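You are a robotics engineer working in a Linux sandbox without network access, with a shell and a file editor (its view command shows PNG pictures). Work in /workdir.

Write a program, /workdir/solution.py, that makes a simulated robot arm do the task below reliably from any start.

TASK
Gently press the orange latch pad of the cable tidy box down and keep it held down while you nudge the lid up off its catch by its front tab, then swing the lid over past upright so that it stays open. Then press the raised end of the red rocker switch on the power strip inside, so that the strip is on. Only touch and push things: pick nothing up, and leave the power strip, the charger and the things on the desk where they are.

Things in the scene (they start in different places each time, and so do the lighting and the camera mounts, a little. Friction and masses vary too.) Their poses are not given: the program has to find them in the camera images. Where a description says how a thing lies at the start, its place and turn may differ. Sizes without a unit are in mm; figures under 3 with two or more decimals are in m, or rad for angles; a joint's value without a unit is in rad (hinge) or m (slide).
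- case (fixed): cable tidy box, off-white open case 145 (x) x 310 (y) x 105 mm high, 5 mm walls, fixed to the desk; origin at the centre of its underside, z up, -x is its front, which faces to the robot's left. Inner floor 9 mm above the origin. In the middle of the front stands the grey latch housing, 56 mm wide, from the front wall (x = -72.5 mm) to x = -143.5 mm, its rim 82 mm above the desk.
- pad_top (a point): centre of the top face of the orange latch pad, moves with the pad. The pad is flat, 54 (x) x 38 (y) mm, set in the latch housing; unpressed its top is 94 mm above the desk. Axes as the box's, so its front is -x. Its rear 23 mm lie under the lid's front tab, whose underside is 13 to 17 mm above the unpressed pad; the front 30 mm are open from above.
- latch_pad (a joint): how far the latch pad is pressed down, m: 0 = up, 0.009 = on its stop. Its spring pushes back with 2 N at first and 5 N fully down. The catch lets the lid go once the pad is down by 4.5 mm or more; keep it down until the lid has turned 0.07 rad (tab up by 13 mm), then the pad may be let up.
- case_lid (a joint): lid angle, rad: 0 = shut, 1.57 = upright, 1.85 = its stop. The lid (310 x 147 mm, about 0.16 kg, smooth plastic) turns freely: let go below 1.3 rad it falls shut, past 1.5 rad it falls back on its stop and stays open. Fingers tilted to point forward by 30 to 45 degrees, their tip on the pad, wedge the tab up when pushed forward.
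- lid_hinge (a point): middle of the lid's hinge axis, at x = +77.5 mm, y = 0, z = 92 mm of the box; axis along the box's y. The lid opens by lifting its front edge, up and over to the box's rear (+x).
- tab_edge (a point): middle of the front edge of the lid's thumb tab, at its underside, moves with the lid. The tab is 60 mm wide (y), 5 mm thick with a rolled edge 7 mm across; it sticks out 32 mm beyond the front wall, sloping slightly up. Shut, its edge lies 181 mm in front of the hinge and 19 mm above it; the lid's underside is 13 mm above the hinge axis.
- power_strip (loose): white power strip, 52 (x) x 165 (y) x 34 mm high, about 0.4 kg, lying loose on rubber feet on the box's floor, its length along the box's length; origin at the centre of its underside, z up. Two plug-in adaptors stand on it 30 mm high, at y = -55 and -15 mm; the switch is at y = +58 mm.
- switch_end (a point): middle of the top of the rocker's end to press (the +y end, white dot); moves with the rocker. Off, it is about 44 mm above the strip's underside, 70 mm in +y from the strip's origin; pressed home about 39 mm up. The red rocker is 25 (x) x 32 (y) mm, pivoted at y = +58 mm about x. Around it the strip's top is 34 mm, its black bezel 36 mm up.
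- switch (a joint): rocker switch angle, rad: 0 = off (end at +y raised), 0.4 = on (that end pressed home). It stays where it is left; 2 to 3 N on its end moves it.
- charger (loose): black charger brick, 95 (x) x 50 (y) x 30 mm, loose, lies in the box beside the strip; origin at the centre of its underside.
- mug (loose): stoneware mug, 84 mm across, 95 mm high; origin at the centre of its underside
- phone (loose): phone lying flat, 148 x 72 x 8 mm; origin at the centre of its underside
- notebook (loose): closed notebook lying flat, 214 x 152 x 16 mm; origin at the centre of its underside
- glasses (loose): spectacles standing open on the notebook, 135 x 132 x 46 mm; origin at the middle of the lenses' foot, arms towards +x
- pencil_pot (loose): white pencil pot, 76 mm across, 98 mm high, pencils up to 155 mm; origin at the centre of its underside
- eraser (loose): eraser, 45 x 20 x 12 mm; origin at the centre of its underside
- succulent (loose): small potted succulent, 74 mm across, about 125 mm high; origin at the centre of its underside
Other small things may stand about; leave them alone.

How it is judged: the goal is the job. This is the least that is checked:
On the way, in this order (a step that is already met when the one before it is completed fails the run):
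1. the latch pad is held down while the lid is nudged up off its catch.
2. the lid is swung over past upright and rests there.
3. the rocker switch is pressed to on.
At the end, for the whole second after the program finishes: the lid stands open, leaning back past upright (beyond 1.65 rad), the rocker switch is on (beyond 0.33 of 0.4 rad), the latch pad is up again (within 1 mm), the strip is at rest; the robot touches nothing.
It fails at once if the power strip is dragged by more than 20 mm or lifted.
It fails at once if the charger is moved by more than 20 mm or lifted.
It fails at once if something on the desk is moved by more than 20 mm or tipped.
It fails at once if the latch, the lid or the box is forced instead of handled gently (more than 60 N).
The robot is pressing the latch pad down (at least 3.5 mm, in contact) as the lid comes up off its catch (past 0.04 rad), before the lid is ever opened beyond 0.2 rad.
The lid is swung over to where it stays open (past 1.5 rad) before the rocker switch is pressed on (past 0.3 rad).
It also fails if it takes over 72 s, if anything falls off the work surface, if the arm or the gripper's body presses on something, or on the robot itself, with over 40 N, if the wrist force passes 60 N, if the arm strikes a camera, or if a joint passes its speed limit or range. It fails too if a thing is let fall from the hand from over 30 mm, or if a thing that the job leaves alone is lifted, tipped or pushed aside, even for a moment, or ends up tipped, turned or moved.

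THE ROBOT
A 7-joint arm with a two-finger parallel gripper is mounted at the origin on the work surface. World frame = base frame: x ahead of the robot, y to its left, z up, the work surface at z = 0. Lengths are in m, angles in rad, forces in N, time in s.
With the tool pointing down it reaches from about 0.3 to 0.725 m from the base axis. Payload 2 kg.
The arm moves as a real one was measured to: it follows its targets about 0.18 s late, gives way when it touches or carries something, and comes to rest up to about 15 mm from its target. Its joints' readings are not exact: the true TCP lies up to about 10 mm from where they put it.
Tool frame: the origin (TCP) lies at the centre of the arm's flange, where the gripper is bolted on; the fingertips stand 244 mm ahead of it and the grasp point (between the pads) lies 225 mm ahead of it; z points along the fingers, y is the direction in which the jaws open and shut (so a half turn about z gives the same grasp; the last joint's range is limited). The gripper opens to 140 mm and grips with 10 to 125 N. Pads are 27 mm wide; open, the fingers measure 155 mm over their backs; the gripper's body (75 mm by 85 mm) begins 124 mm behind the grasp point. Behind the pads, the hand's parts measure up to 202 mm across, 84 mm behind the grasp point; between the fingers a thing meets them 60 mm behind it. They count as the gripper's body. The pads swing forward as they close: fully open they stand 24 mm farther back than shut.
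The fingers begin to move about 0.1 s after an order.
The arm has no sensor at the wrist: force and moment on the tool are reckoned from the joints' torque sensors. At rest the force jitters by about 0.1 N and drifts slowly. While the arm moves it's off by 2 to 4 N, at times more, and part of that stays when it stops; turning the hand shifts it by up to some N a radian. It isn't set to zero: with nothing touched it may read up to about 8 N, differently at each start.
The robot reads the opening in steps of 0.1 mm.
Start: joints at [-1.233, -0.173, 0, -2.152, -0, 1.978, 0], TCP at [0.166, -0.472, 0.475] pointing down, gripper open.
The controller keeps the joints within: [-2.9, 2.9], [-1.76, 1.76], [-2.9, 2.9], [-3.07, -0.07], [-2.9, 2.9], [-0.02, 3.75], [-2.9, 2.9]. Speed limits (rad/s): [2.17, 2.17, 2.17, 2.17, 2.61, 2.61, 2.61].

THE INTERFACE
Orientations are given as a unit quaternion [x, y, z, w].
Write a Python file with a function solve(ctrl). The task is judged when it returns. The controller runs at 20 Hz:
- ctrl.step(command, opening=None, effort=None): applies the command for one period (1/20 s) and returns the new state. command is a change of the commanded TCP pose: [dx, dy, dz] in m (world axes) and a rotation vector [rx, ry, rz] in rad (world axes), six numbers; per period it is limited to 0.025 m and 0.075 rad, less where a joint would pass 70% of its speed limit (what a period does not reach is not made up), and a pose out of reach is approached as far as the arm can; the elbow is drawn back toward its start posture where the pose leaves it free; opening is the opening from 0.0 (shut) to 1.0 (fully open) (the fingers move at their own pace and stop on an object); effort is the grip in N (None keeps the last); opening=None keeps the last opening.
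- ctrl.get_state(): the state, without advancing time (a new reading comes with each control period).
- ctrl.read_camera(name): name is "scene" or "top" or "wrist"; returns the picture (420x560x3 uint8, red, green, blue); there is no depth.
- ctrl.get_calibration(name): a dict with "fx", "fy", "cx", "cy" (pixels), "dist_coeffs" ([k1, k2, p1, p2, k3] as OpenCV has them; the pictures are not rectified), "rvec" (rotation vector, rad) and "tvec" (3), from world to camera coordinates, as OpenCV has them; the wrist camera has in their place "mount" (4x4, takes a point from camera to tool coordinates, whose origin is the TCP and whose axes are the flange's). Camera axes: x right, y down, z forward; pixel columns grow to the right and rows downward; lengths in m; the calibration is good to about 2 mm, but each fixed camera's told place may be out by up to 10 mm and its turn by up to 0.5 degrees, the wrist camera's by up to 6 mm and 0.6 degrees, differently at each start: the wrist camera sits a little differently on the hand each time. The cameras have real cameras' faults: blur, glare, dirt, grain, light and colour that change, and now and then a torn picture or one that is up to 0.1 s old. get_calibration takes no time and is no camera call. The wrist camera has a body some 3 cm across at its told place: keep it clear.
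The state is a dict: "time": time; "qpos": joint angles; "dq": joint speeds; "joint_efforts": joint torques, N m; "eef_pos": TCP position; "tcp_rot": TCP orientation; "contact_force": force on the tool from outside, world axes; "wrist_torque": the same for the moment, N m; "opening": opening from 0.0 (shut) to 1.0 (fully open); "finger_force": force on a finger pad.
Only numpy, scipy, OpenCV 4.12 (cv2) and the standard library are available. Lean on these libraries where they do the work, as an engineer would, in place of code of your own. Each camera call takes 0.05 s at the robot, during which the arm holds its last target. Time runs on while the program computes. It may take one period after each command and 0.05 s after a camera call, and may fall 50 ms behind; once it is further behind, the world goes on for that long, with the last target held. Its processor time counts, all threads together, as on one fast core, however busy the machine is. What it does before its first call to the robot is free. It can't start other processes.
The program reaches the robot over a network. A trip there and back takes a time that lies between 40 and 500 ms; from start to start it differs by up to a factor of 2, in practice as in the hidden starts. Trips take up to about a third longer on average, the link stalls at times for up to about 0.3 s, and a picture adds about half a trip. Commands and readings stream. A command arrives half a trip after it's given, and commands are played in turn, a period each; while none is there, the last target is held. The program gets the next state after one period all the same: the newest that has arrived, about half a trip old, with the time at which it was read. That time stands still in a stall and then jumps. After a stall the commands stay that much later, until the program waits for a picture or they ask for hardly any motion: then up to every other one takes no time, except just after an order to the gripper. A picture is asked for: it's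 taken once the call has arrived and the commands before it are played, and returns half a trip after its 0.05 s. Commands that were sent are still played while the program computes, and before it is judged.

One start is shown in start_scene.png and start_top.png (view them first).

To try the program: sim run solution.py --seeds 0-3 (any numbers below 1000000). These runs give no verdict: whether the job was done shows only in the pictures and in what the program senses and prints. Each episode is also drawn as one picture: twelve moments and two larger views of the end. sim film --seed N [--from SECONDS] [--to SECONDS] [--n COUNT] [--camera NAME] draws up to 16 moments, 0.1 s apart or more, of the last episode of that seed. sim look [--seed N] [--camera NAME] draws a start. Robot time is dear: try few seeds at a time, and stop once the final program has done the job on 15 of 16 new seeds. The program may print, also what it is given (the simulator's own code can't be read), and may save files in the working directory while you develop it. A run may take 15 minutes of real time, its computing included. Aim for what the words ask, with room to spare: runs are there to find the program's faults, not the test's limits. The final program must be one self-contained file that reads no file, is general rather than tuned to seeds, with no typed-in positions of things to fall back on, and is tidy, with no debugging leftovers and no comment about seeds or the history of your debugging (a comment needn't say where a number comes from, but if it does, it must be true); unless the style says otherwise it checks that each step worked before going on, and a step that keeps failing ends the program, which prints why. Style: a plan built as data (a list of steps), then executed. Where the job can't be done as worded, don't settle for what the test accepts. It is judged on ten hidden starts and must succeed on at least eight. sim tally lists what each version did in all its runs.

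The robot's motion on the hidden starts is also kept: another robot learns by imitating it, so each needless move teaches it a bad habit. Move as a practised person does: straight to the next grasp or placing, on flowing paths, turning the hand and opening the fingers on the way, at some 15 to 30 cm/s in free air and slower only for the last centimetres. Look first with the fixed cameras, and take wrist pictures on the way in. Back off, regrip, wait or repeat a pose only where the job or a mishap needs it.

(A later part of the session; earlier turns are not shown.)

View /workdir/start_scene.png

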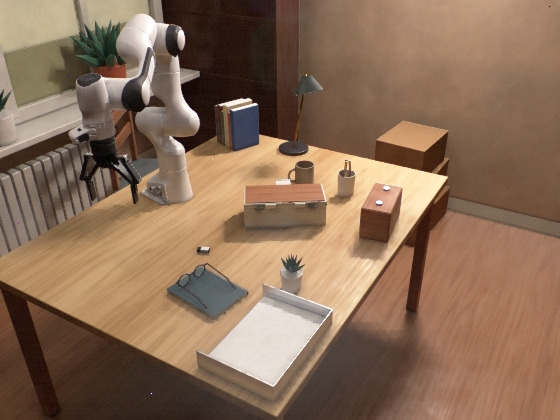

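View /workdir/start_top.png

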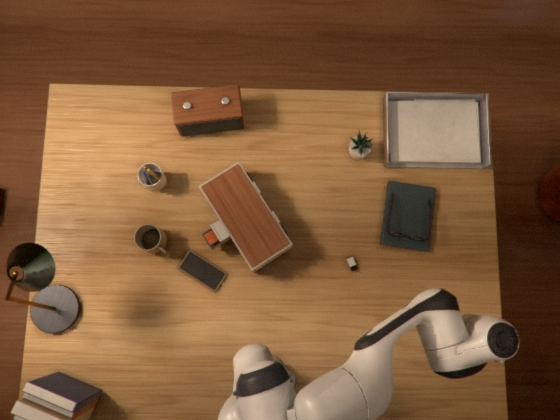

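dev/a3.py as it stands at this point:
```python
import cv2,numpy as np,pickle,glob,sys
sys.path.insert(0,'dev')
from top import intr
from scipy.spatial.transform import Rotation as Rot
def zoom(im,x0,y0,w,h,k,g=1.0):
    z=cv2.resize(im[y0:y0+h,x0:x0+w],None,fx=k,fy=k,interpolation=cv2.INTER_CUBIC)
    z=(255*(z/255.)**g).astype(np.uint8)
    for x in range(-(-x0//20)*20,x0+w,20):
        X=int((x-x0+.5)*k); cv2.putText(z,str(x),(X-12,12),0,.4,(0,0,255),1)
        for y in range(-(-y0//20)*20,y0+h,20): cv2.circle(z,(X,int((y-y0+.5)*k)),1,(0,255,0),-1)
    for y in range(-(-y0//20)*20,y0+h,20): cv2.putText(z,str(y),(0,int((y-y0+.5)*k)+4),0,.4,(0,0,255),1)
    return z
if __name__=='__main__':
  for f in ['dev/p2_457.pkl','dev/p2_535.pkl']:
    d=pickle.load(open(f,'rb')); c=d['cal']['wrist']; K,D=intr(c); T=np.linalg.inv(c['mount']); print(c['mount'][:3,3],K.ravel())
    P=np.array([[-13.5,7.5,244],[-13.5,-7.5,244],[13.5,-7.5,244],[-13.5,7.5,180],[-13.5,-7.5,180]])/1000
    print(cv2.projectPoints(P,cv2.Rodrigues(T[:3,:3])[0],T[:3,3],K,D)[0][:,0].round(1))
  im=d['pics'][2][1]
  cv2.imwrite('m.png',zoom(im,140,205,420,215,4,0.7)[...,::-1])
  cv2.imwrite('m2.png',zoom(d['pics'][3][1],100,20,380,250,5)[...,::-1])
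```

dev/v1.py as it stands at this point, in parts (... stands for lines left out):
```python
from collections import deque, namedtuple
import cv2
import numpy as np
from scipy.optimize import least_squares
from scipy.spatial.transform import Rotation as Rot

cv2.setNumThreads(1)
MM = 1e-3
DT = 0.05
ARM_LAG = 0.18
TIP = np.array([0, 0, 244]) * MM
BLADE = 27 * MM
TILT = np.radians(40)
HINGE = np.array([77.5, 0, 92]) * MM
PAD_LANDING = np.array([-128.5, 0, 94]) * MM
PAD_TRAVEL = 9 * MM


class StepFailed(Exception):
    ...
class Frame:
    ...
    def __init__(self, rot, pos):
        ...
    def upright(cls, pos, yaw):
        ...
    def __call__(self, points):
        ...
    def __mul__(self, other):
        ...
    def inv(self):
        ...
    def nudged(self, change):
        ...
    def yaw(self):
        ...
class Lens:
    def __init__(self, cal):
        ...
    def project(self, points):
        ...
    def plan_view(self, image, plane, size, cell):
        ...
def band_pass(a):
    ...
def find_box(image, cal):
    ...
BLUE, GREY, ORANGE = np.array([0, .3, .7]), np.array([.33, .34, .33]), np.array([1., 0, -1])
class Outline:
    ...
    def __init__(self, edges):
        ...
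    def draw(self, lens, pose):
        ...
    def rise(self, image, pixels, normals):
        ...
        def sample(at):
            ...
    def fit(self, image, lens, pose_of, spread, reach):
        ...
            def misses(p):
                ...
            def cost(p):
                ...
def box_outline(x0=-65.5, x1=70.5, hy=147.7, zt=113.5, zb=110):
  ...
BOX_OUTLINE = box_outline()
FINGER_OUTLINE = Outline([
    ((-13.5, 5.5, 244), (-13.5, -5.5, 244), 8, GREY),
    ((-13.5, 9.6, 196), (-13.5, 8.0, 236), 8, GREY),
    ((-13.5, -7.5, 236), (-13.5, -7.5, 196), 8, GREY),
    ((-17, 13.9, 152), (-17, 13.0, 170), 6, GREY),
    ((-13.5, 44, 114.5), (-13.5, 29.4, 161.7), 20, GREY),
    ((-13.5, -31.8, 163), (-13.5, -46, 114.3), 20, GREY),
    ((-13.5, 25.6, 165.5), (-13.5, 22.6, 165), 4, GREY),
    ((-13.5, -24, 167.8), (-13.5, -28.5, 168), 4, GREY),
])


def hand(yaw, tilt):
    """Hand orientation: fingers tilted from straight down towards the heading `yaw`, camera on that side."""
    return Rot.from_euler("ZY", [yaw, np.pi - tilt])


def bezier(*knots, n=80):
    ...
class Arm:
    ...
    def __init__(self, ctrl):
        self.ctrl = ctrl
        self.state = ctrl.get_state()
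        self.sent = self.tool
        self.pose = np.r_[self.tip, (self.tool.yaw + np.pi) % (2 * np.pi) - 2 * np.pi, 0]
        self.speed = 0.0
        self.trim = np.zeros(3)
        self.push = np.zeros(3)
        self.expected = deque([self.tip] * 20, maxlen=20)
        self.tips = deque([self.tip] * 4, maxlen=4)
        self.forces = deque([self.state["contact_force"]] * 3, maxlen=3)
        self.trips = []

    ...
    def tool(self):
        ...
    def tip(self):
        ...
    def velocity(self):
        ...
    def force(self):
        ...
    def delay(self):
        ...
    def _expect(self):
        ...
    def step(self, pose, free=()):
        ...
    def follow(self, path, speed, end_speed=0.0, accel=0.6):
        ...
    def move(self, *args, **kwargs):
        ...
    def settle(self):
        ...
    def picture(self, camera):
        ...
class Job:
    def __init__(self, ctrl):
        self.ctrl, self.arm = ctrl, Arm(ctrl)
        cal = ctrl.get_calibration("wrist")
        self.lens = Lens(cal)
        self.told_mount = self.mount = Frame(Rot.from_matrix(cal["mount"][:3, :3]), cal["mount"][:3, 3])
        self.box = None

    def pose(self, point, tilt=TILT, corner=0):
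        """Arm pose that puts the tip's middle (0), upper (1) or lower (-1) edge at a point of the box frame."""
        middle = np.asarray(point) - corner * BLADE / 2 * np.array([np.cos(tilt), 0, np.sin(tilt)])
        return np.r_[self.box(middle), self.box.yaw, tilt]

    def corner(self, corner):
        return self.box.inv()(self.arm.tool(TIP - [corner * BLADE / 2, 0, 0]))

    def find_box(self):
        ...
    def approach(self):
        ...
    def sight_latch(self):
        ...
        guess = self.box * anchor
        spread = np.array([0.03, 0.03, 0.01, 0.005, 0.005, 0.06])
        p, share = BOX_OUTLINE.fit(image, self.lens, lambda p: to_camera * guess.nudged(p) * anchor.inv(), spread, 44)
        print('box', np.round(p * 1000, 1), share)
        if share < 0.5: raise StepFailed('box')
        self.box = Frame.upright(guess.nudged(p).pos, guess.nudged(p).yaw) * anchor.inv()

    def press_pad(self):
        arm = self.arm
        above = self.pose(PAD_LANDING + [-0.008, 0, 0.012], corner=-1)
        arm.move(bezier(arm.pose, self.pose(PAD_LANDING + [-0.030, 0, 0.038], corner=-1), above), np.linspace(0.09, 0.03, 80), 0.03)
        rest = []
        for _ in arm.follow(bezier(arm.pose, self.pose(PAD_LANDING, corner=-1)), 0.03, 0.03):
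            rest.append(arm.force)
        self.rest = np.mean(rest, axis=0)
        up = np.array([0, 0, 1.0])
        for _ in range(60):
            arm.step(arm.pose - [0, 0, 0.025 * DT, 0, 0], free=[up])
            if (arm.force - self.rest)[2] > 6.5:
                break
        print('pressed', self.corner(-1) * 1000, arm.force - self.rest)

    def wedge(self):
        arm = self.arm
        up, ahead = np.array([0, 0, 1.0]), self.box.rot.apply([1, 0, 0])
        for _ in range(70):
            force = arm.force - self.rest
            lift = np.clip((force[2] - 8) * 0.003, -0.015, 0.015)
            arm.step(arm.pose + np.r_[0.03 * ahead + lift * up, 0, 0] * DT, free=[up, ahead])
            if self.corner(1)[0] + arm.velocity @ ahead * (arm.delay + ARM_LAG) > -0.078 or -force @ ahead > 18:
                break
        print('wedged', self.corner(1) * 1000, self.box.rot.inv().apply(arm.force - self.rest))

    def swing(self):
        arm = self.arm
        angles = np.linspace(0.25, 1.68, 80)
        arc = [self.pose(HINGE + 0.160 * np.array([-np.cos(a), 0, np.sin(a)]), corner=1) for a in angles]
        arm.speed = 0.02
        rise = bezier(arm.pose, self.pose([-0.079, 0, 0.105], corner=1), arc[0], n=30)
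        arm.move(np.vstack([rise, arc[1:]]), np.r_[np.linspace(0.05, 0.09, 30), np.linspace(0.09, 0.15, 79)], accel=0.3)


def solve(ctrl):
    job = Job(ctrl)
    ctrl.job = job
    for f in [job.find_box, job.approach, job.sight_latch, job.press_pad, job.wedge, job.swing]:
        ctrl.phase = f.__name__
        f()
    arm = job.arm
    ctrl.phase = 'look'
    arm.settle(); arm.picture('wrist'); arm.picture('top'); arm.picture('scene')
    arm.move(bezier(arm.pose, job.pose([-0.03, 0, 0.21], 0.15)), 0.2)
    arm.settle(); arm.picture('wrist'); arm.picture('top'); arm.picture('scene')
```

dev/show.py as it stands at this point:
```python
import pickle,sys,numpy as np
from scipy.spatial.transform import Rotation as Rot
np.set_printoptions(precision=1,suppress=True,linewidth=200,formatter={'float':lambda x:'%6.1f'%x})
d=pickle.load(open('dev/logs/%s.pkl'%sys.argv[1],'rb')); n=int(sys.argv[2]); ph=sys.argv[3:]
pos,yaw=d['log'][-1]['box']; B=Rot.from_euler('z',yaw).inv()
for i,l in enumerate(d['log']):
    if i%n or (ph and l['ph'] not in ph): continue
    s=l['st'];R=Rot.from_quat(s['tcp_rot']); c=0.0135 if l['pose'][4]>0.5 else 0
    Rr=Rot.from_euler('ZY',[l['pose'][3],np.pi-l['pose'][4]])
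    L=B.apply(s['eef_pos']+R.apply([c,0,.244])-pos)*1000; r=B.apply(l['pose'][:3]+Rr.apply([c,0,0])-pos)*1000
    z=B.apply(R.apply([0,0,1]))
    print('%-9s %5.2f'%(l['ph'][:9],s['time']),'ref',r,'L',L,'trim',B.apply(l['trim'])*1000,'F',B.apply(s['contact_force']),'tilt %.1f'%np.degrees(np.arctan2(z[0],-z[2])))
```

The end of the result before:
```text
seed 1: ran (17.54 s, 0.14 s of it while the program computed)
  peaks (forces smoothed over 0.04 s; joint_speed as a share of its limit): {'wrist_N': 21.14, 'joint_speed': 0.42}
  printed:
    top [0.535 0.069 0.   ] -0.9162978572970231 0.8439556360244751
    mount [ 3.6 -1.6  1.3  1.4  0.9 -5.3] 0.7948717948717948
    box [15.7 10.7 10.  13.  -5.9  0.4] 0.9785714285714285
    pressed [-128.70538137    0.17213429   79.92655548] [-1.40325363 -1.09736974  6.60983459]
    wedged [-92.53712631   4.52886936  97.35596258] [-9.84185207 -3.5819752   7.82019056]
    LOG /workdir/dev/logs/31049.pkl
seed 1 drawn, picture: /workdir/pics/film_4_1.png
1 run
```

```bash
cd /workdir; python3 dev/show.py 31049 2 press_pad wedge swing; python3 -c "
import pickle,cv2,numpy as np
d=pickle.load(open('dev/logs/31049.pkl','rb'));P=[p['im'] for p in d['pics'][2:]]
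cv2.imwrite('m.png',np.vstack([np.hstack(P[:3]),np.hstack(P[3:6])])[...,::-1])"
```

View /workdir/m.png

```text
press_pad  4.93 ref [-196.5  -10.0  145.0] L [-199.5  -10.5  142.3] trim [   2.8    1.6    1.8] F [  -5.1   -2.6   -2.8] tilt 39.2
press_pad  5.03 ref [-189.4   -8.2  142.3] L [-199.5  -10.5  142.3] trim [   3.2    1.5    2.5] F [  -4.7   -2.4   -2.7] tilt 39.2
press_pad  5.13 ref [-182.3   -6.6  139.3] L [-199.4  -10.5  142.4] trim [   3.6    1.6    3.1] F [  -5.1   -1.8   -2.4] tilt 39.2
press_pad  5.23 ref [-175.8   -5.1  136.2] L [-198.0  -10.5  142.6] trim [   4.1    1.8    3.7] F [  -7.5   -1.0   -3.0] tilt 39.2
press_pad  5.33 ref [-169.9   -3.9  133.0] L [-192.9   -9.9  143.7] trim [   4.2    2.0    3.6] F [  -7.0   -2.6   -3.8] tilt 39.4
press_pad  5.42 ref [-164.5   -2.9  129.8] L [-186.0   -8.3  144.4] trim [   3.8    2.3    2.6] F [  -6.2   -3.3   -3.7] tilt 39.5
press_pad  5.53 ref [-159.7   -2.1  126.7] L [-177.1   -6.0  143.5] trim [   3.0    2.4    0.9] F [  -6.0   -0.7   -3.7] tilt 39.6
press_pad  5.63 ref [-155.3   -1.5  123.6] L [-169.7   -4.0  141.0] trim [   2.0    2.2   -1.0] F [  -5.2   -3.1   -2.9] tilt 39.6
press_pad  5.73 ref [-151.4   -1.0  120.6] L [-163.8   -2.3  137.2] trim [   1.1    2.0   -2.6] F [  -6.3   -2.0   -1.8] tilt 39.5
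press_pad  5.83 ref [-148.0   -0.6  117.6] L [-159.2   -0.9  132.7] trim [   0.4    1.6   -3.7] F [  -6.0   -1.6   -3.5] tilt 39.5
press_pad  5.93 ref [-144.9   -0.3  114.8] L [-155.6    0.1  127.7] trim [   0.1    1.2   -4.1] F [  -6.5   -2.0   -3.3] tilt 39.5
press_pad  6.03 ref [-142.1   -0.2  112.1] L [-152.5    0.6  122.7] trim [   0.1    0.7   -4.1] F [  -4.8   -2.1   -2.4] tilt 39.4
press_pad  6.12 ref [-139.7   -0.1  109.6] L [-149.9    0.8  118.5] trim [   0.4    0.3   -3.6] F [  -6.3   -2.4   -4.1] tilt 39.4
press_pad  6.22 ref [-137.5   -0.0  107.2] L [-147.1    0.7  114.6] trim [   0.8    0.1   -3.1] F [  -6.6   -2.4   -3.7] tilt 39.3
press_pad  6.33 ref [-135.7   -0.0  104.8] L [-144.3    0.6  111.6] trim [   1.2   -0.0   -2.6] F [  -7.0   -2.3   -3.8] tilt 39.3
press_pad  6.43 ref [-134.1   -0.0  102.4] L [-141.3    0.4  109.0] trim [   1.5   -0.1   -2.2] F [  -6.6   -1.5   -4.2] tilt 39.3
press_pad  6.53 ref [-132.5   -0.0  100.0] L [-138.6    0.2  107.2] trim [   1.6   -0.1   -2.1] F [  -5.3   -1.4   -3.7] tilt 39.3
press_pad  6.62 ref [-130.9    0.0   97.6] L [-136.3    0.1  105.7] trim [   1.4   -0.1   -2.2] F [  -5.1   -1.6   -2.5] tilt 39.3
press_pad  6.73 ref [-129.3    0.0   95.2] L [-134.0   -0.0  103.9] trim [   1.1   -0.0   -2.5] F [  -5.7   -2.5   -3.7] tilt 39.4
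press_pad  6.83 ref [-128.5    0.0   92.8] L [-132.2   -0.1  102.0] trim [   0.7    0.0   -2.9] F [  -6.9   -1.5   -3.5] tilt 39.4
press_pad  6.93 ref [-128.5    0.0   90.3] L [-130.6   -0.1   99.7] trim [   0.3    0.1   -2.7] F [  -5.1   -0.7   -3.4] tilt 39.4
press_pad  7.03 ref [-128.5    0.0   87.8] L [-129.4   -0.1   97.4] trim [  -0.0    0.1   -2.6] F [  -4.5   -1.8   -3.0] tilt 39.4
press_pad  7.12 ref [-128.5    0.0   85.2] L [-128.4   -0.2   94.6] trim [  -0.4    0.1   -2.6] F [  -5.1   -3.6   -2.6] tilt 39.4
press_pad  7.22 ref [-128.5    0.0   82.8] L [-128.3   -0.2   91.8] trim [  -0.7    0.2   -2.6] F [  -4.8   -2.9   -3.3] tilt 39.3
press_pad  7.33 ref [-128.5    0.0   80.2] L [-128.6   -0.1   89.2] trim [  -0.7    0.2   -2.6] F [  -6.3   -2.9   -1.2] tilt 39.4
press_pad  7.43 ref [-128.5    0.0   77.8] L [-128.6    0.0   88.3] trim [  -0.7    0.2   -2.6] F [  -5.9   -4.1   -1.0] tilt 39.5
press_pad  7.53 ref [-128.5    0.0   75.2] L [-128.6    0.0   87.6] trim [  -0.6    0.1   -2.6] F [  -6.8   -3.9   -0.7] tilt 39.7
press_pad  7.63 ref [-128.5    0.0   72.8] L [-128.6    0.0   86.6] trim [  -0.6    0.1   -2.6] F [  -5.3   -2.4   -0.6] tilt 39.8
press_pad  7.73 ref [-128.5    0.0   70.2] L [-128.6    0.1   85.0] trim [  -0.6    0.1   -2.6] F [  -5.8   -2.3    0.7] tilt 39.8
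press_pad  7.83 ref [-128.5    0.0   67.7] L [-128.7    0.1   83.2] trim [  -0.5    0.1   -2.6] F [  -6.5   -3.5    0.7] tilt 39.9
press_pad  7.93 ref [-128.5    0.0   65.2] L [-128.7    0.1   81.5] trim [  -0.5    0.0   -2.6] F [  -5.7   -4.1    1.1] tilt 40.0
press_pad  8.03 ref [-128.5    0.0   62.7] L [-128.7    0.2   79.9] trim [  -0.4   -0.0   -2.6] F [  -7.0   -4.1    5.2] tilt 40.0
wedge      8.13 ref [-125.5   -0.0   62.6] L [-128.7    0.3   79.8] trim [  -0.4   -0.2   -2.6] F [  -8.4   -5.4    7.3] tilt 40.2
wedge      8.23 ref [-122.5   -0.0   63.3] L [-128.8    0.4   79.8] trim [  -0.5   -0.3   -2.6] F [  -8.9   -5.1    7.4] tilt 40.3
wedge      8.33 ref [-119.5   -0.0   64.2] L [-128.7    0.4   79.8] trim [  -0.5   -0.4   -2.6] F [  -9.0   -6.0    8.4] tilt 40.4
wedge      8.43 ref [-116.5   -0.0   65.4] L [-128.6    0.3   79.8] trim [  -0.5   -0.4   -2.6] F [ -10.7   -6.7    8.3] tilt 40.5
wedge      8.53 ref [-113.5   -0.0   66.6] L [-128.4    0.4   79.8] trim [  -0.5   -0.5   -2.6] F [ -12.8   -7.2    9.2] tilt 40.5
wedge      8.63 ref [-110.5   -0.0   68.0] L [-128.3    0.5   79.7] trim [  -0.5   -0.6   -2.6] F [ -15.0   -8.5   10.7] tilt 40.5
wedge      8.72 ref [-107.5   -0.0   69.5] L [-128.2    0.5   79.7] trim [  -0.5   -0.7   -2.6] F [ -16.5   -9.4   11.1] tilt 40.5
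wedge      8.83 ref [-104.5   -0.0   71.0] L [-128.0    0.6   79.7] trim [  -0.5   -0.9   -2.6] F [ -18.5  -10.4   12.2] tilt 40.5
wedge      8.93 ref [-101.5   -0.0   72.5] L [-127.8    0.7   79.8] trim [  -0.5   -1.0   -2.6] F [ -19.2  -10.8   11.3] tilt 40.4
wedge      9.03 ref [ -98.5   -0.0   74.0] L [-127.2    0.8   79.8] trim [  -0.5   -1.2   -2.6] F [ -17.6   -8.9    8.8] tilt 40.3
wedge      9.13 ref [ -95.5   -0.0   75.5] L [-125.1    1.8   79.9] trim [  -0.5   -1.5   -2.6] F [ -16.6   -8.5    9.5] tilt 40.1
wedge      9.23 ref [ -92.5    0.0   76.9] L [-122.5    2.9   79.9] trim [  -0.5   -2.2   -2.6] F [ -16.9   -5.9    7.3] tilt 39.8
wedge      9.33 ref [ -89.5    0.0   77.9] L [-119.8    3.7   80.0] trim [  -0.5   -3.1   -2.6] F [ -16.4   -5.3    6.3] tilt 39.6
wedge      9.43 ref [ -86.5    0.0   78.5] L [-115.8    4.8   80.2] trim [  -0.5   -4.2   -2.6] F [ -11.7   -3.9    2.2] tilt 39.6
swing      9.53 ref [ -86.1    0.0   79.3] L [-113.4    5.3   80.0] trim [  -0.5   -5.6   -2.6] F [ -19.8   -7.3    8.0] tilt 39.5
swing      9.63 ref [ -89.7    0.0   82.3] L [-113.4    5.3   80.1] trim [   2.8   -6.7   -6.9] F [ -20.3   -6.8    7.1] tilt 39.3
swing      9.73 ref [ -93.3    0.0   87.1] L [-113.4    5.2   80.1] trim [   6.3   -7.8   -9.1] F [ -21.3   -6.2    7.9] tilt 39.2
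swing      9.83 ref [ -96.0    0.0   93.1] L [-113.5    5.1   80.1] trim [  15.5   -8.9   -7.6] F [ -20.3   -6.4    7.1] tilt 39.1
swing      9.93 ref [ -97.7    0.0  100.3] L [-113.5    5.1   80.1] trim [  19.8   -9.8   -3.0] F [ -19.3   -5.6    4.7] tilt 39.0
swing     10.03 ref [ -98.3   -0.0  108.4] L [-113.4    5.1   80.2] trim [  23.4  -10.7   -0.2] F [ -20.6   -6.0    3.6] tilt 38.9
swing     10.13 ref [ -97.5    0.0  117.0] L [-113.2    5.1   80.9] trim [  27.1  -11.6    1.1] F [ -22.2   -5.9    1.6] tilt 38.7
swing     10.23 ref [ -94.9   -0.0  125.6] L [-112.8    5.2   84.7] trim [  30.4  -12.4    1.3] F [ -22.6   -7.1   -1.1] tilt 38.7
swing     10.33 ref [ -91.7   -0.0  134.2] L [-111.9    5.0   90.5] trim [  32.6  -13.2    0.9] F [ -23.0   -6.0   -3.5] tilt 38.4
swing     10.43 ref [ -87.9   -0.0  142.9] L [-110.6    5.0   97.8] trim [  33.3  -13.5   -0.0] F [ -24.9   -6.3   -1.0] tilt 38.1
swing     10.53 ref [ -83.5    0.0  151.5] L [-105.2    5.1  107.4] trim [  32.5  -13.1   -0.7] F [ -16.6   -2.1   -2.9] tilt 38.2
swing     10.63 ref [ -78.4   -0.0  160.1] L [ -89.5    2.1  119.9] trim [  30.6  -13.1   -0.7] F [ -11.1   -1.7   -2.2] tilt 38.5
swing     10.73 ref [ -72.7   -0.0  168.6] L [ -73.2   -2.7  129.7] trim [  26.1  -12.3    0.7] F [  -6.7   -1.0   -3.4] tilt 38.8
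swing     10.82 ref [ -66.3    0.0  176.9] L [ -67.7   -3.7  136.9] trim [  20.5  -10.6    3.2] F [  -7.9   -0.2   -3.8] tilt 38.8
swing     10.93 ref [ -59.1   -0.0  184.9] L [ -60.7   -5.5  147.1] trim [  17.1   -9.2    5.3] F [ -10.7   -4.0   -2.7] tilt 39.3
swing     11.03 ref [ -51.2    0.0  192.7] L [ -55.7   -6.4  156.1] trim [  14.4   -8.0    7.3] F [  -6.9   -1.8   -5.9] tilt 39.8
swing     11.12 ref [ -42.6    0.0  200.0] L [ -50.2   -6.7  165.0] trim [  12.3   -6.7    9.2] F [  -4.1   -2.3   -6.3] tilt 40.2
swing     11.23 ref [ -33.2    0.0  207.0] L [ -44.8   -6.1  175.7] trim [  10.8   -5.7   10.8] F [  -5.5   -3.5   -5.5] tilt 40.4
swing     11.33 ref [ -23.0    0.0  213.3] L [ -40.2   -4.9  185.7] trim [  10.1   -5.0   11.9] F [  -5.9   -2.1   -4.1] tilt 40.5
swing     11.43 ref [ -12.1    0.0  219.0] L [ -34.7   -3.6  195.6] trim [  10.1   -4.6   12.3] F [  -6.1   -3.5   -6.1] tilt 40.5
swing     11.53 ref [  -0.6    0.0  224.0] L [ -28.3   -2.6  204.2] trim [  10.4   -4.4   12.3] F [  -5.5   -2.4   -5.1] tilt 40.6
swing     11.63 ref [  11.7    0.0  228.2] L [ -18.9   -1.6  213.4] trim [  10.8   -4.3   11.9] F [  -6.6   -2.9   -4.9] tilt 40.6
swing     11.73 ref [  24.6    0.0  231.4] L [  -8.5   -1.6  220.8] trim [  11.3   -4.3   11.3] F [  -6.0   -1.1   -6.1] tilt 40.7
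swing     11.82 ref [  38.1    0.0  233.5] L [   2.2   -2.5  226.8] trim [  11.6   -4.0   10.5] F [  -6.2   -2.7   -3.9] tilt 40.8
swing     11.93 ref [  51.0   -0.0  234.5] L [  15.2   -4.5  233.2] trim [  12.0   -3.4    9.6] F [  -6.0   -2.4   -3.3] tilt 40.8
swing     12.03 ref [  61.2    0.0  234.6] L [  27.5   -6.2  238.0] trim [  12.3   -2.3    8.3] F [  -5.3   -2.7   -3.9] tilt 40.8
swing     12.13 ref [  68.5    0.0  234.2] L [  39.9   -7.9  241.7] trim [  12.5   -1.0    6.8] F [  -5.9   -2.0   -4.0] tilt 40.7
swing     12.23 ref [  72.2    0.0  233.9] L [  52.3   -9.2  243.9] trim [  12.7    0.6    4.9] F [  -7.4   -2.6   -2.7] tilt 40.5
swing     12.33 ref [  74.3   -0.0  233.7] L [  63.6   -9.7  244.0] trim [  12.7    2.6    2.8] F [  -4.7   -2.2   -3.2] tilt 40.3
```

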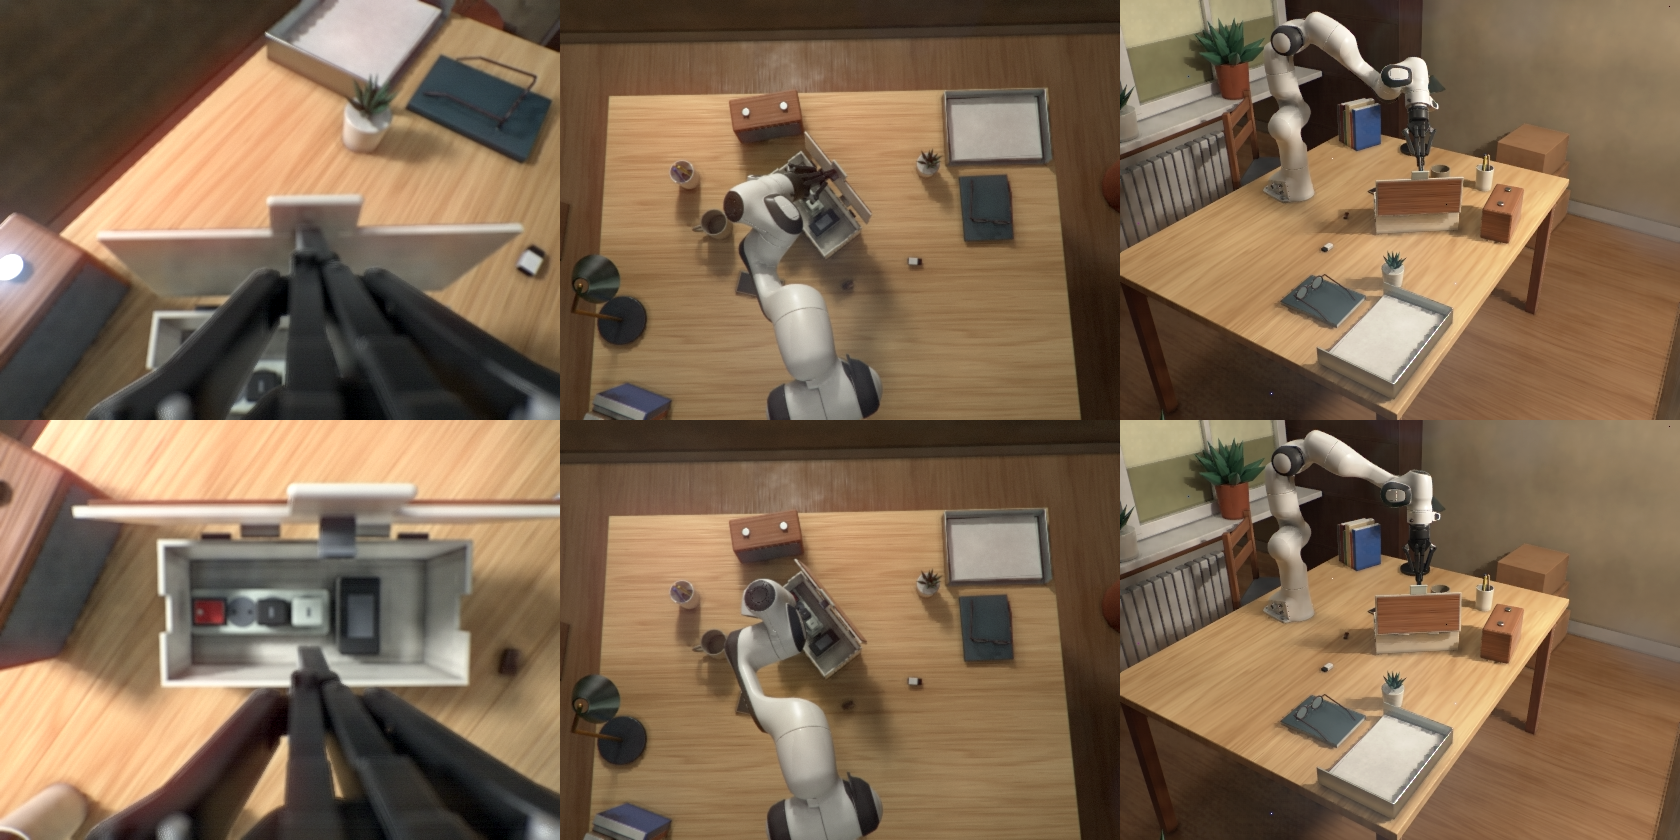

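```bash
cd /workdir; sim film --seed 1 --from 7.3 --to 11 --n 12 --camera wrist; python3 -c "
import pickle,cv2,sys,numpy as np
sys.path.insert(0,'dev');from a3 import zoom
d=pickle.load(open('dev/logs/31049.pkl','rb'));P=[p['im'] for p in d['pics'][2:]]
cv2.imwrite('m.png',np.vstack([zoom(P[0],140,180,360,120,5,.7),zoom(P[3],140,50,360,220,5,.8)])[...,::-1])"; ls -t pics | head -1
```

View /workdir/m.png

```text
picture: /workdir/pics/part_0_1.png
part_0_1.png
```

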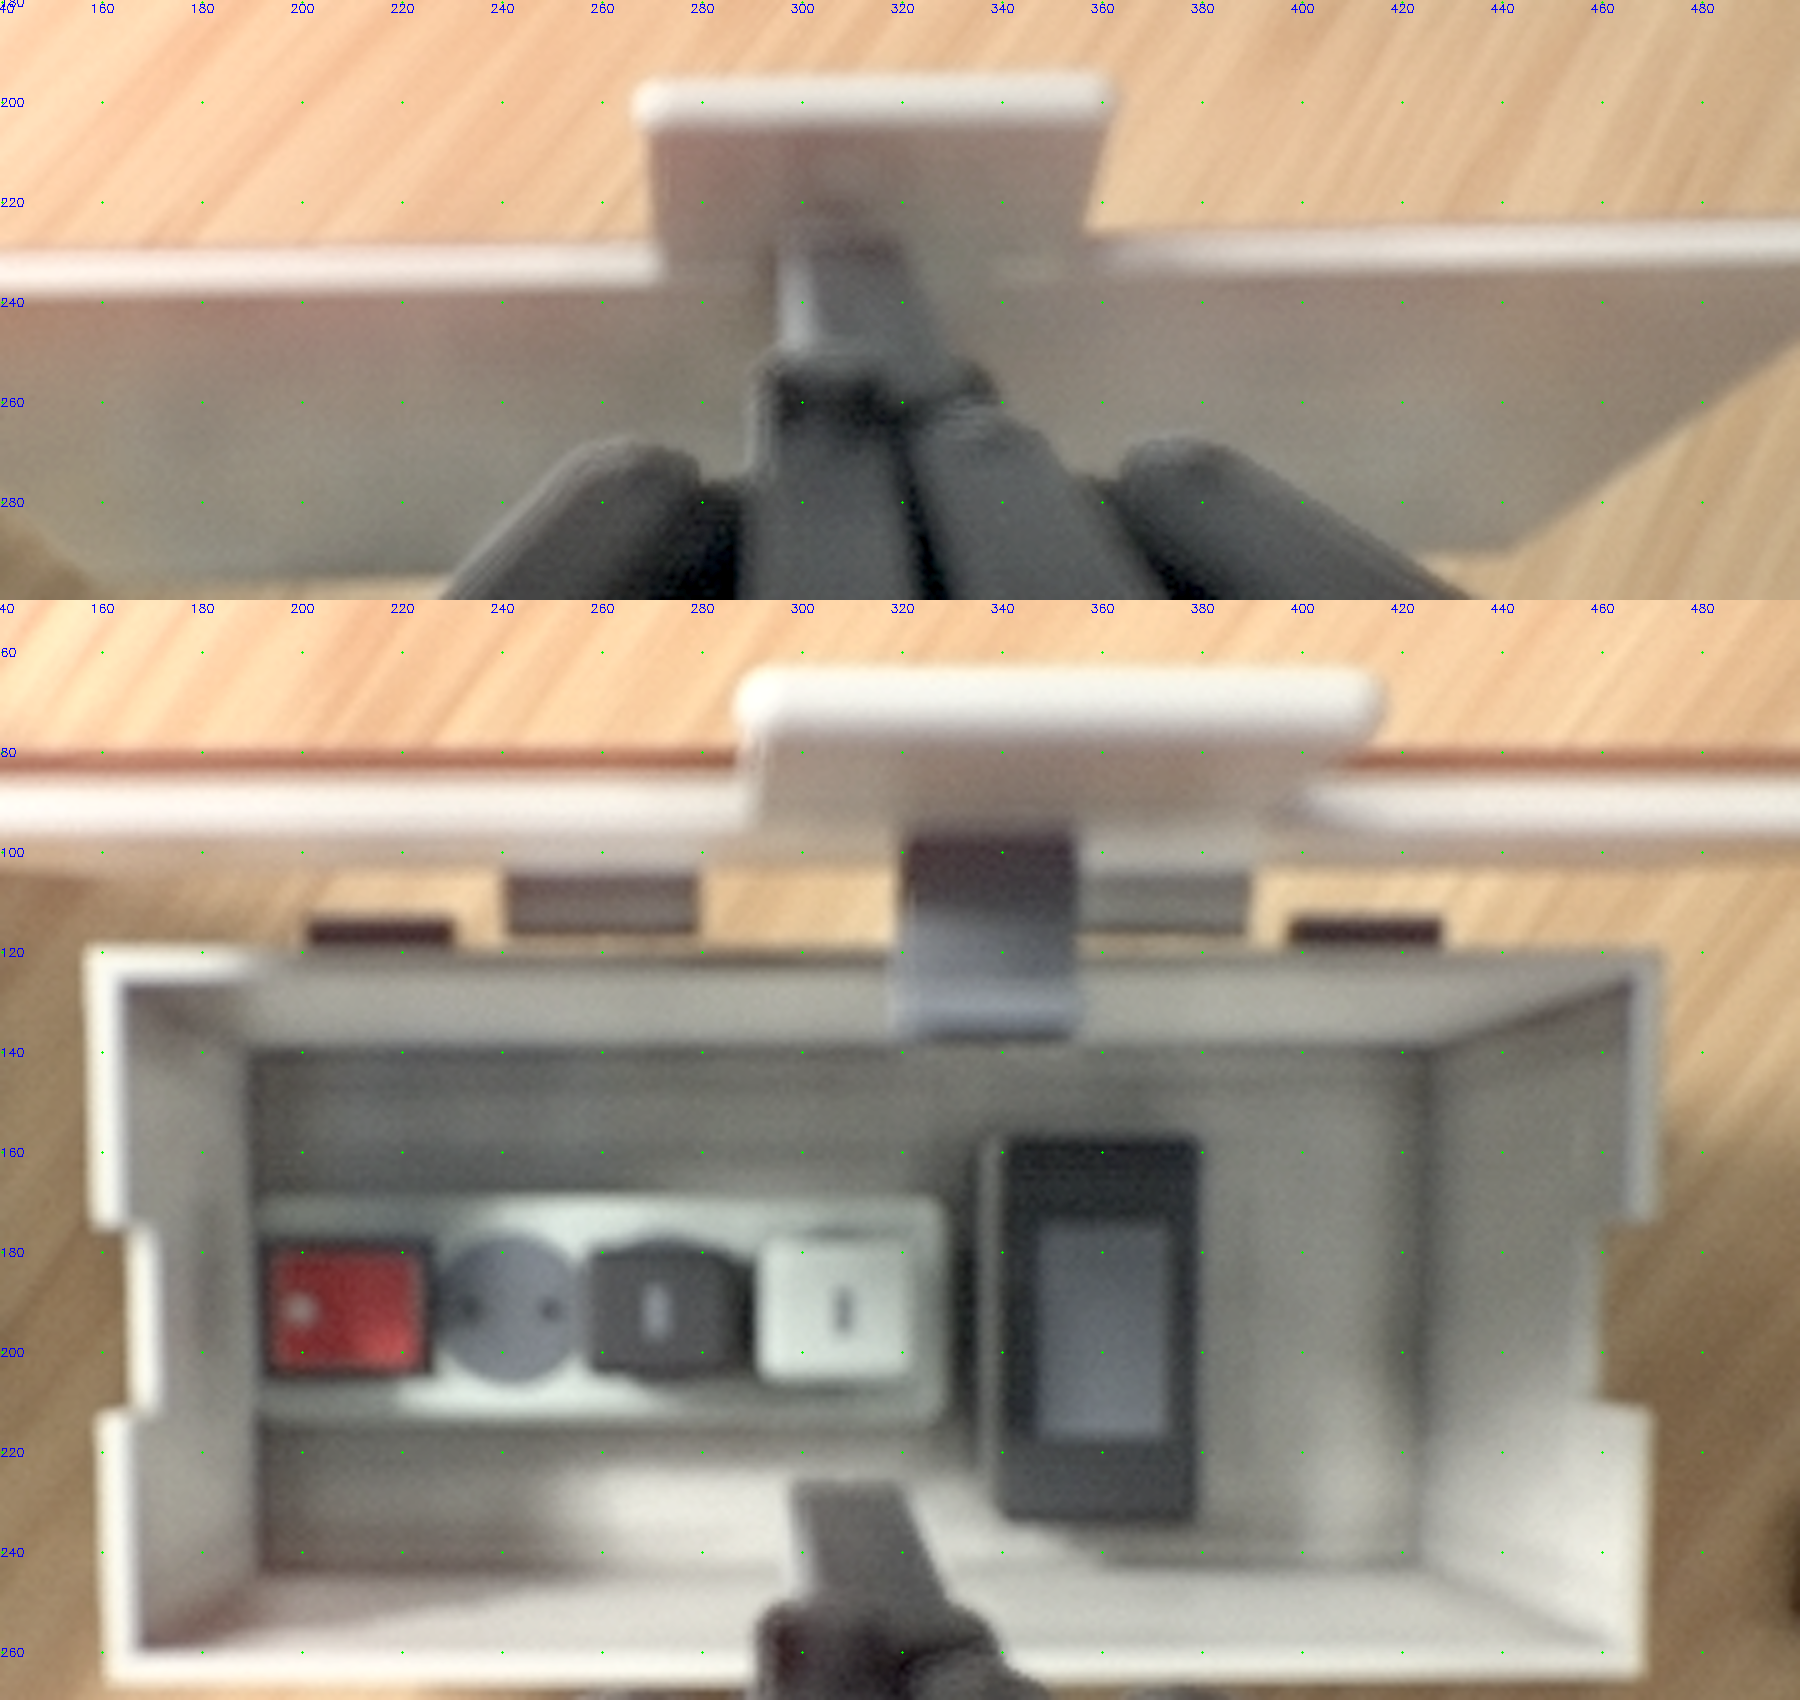

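View /workdir/pics/part_0_1.png

```bash
cd /workdir; sim film --seed 1 --from 9.0 --to 11.2 --n 4 --camera scene; sim film --seed 1 --from 7.5 --to 10.5 --n 4 --camera wrist
```

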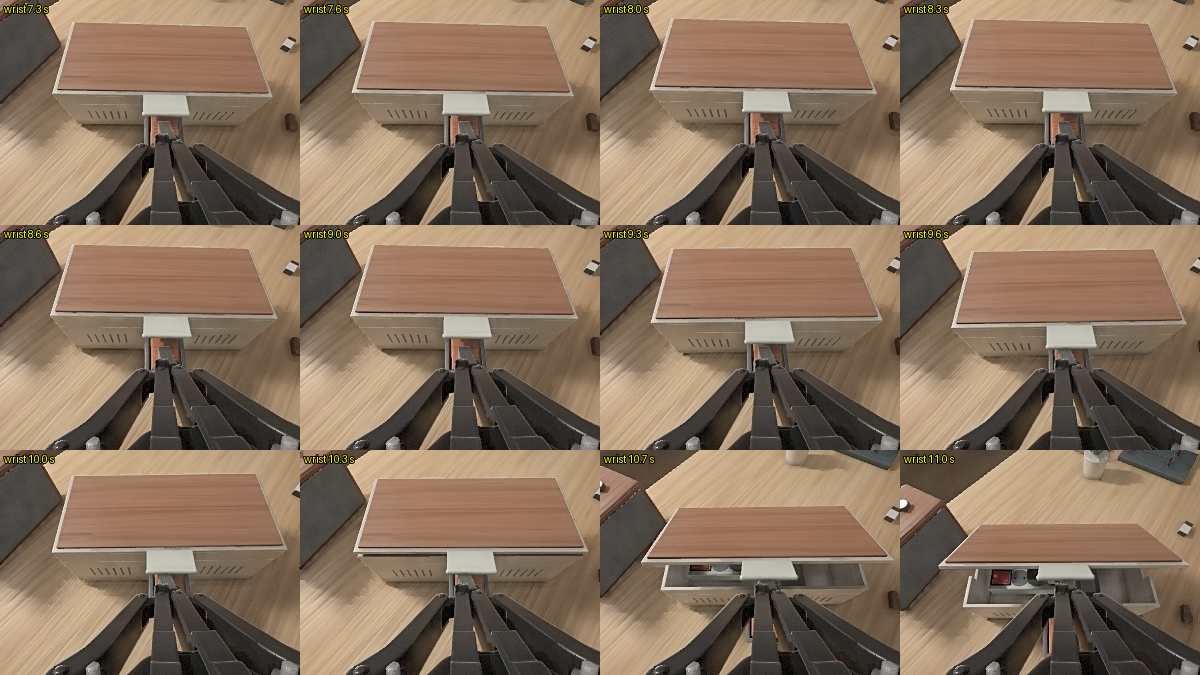

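```text
picture: /workdir/pics/part_1_1.png
picture: /workdir/pics/part_2_1.png
```

```bash
cd /workdir; python3 - <<'E'
s=open('dev/v1.py').read()
s=s.replace('def hand(yaw, tilt):','def hand(yaw, tilt, roll):').replace('Rot.from_euler("ZY", [yaw, np.pi - tilt])','Rot.from_euler("ZYZ", [yaw, np.pi - tilt, roll])')
s=s.replace('- 2 * np.pi, 0]','- 2 * np.pi, 0, 0]')
s=s.replace('return np.r_[self.box(middle), self.box.yaw, tilt]','return np.r_[self.box(middle), self.box.yaw, tilt, self.roll]')
s=s.replace("        self.box = None\n","        self.box = None; self.roll=0\n")
s=s.replace('TIP - [corner * BLADE / 2, 0, 0]','TIP + [0, corner * BLADE / 2, 0]').replace('BLADE = 27','BLADE = 15')
s=s.replace('0.025 * DT, 0, 0]','0.025 * DT, 0, 0, 0]').replace('lift * up, 0, 0]','lift * up, 0, 0, 0]').replace('> 6.5:','> 5.5:')
s=s.replace("    def press_pad(self):","""    def turn(self):
        self.roll=np.pi/2; self.arm.move(bezier(self.arm.pose,self.pose(PAD_LANDING + [-0.055, 0, 0.062], corner=-1)),0.3); self.arm.settle(); self.arm.settle(); self.arm.picture('wrist')

    def press_pad(self):""").replace('job.sight_latch, ','job.sight_latch, job.turn, ')
s=s.replace("        print('wedged'","        arm.settle(); arm.picture('wrist')\n        print('wedged'")
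s=s.replace("        arm.speed = 0.02\n","        arm.speed = 0.02; now=np.r_[arm.tip,arm.pose[3:]]; arm.pose=now; arm.expected.extend([arm.tip]*20)\n")
open('dev/v2.py','w').write(s)
s=open('dev/show.py').read()
s=s.replace("c=0.0135 if l['pose'][4]>0.5 else 0","c=-0.0075 if l['pose'][4]>0.5 else 0").replace("'ZY',[l['pose'][3],np.pi-l['pose'][4]]","'ZYZ',[l['pose'][3],np.pi-l['pose'][4],l['pose'][5]]").replace('[c,0,','[0,c,')
open('dev/show.py','w').write(s)
E
cat dev/v2.py dev/wrap.py > dev/run.py; sim run dev/run.py --seeds 1;  python3 dev/show.py 31049 2 press_pad wedge swing | tail -75; python3 -c "
import pickle,cv2,numpy as np
d=pickle.load(open('dev/logs/31049.pkl','rb'));P=[cv2.resize(p['im'],None,fx=1.6,fy=1.6,interpolation=2) for p in d['pics'][2:] if p['n']=='wrist']
cv2.imwrite('m.png',np.vstack([np.hstack(P[:2]),np.hstack(P[2:4])])[...,::-1])"
```

View /workdir/m.png

```text
seed 1: stopped at 14.14 s: the force at the wrist passed 60 N (14.14 s, 0.14 s of it while the program computed)
  peaks (forces smoothed over 0.04 s; joint_speed as a share of its limit): {'wrist_N': 60.09, 'joint_speed': 0.44}
  printed:
    top [0.535 0.069 0.   ] -0.9162978572970231 0.8439556360244751
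    mount [ 3.8 -1.7  1.7  0.1  0.1 -5.2] 0.7948717948717948
    box [15.8 10.9  9.4 12.8 -4.9  0.1] 0.9928571428571429
    pressed [-131.6205487     0.14465186   80.39819436] [-3.19248071  0.88071981  5.8629884 ]
    wedged [-100.56360611    5.48809742   89.90691434] [-8.50061303 -2.18975652  9.55707503]
seed 1 drawn, picture: /workdir/pics/film_5_1.png
1 run
Traceback (most recent call last):
  File "/workdir/dev/show.py", line 9, in <module>
    Rr=Rot.from_euler('ZYZ',[l['pose'][3],np.pi-l['pose'][4],l['pose'][5]])
                                                             ~~~~~~~~~^^^
IndexError: index 5 is out of bounds for axis 0 with size 5
Traceback (most recent call last):
  File "<string>", line 4, in <module>
    cv2.imwrite('m.png',np.vstack([np.hstack(P[:2]),np.hstack(P[2:4])])[...,::-1])
                                                    ~~~~~~~~~^^^^^^^^
ValueError: need at least one array to concatenate
```

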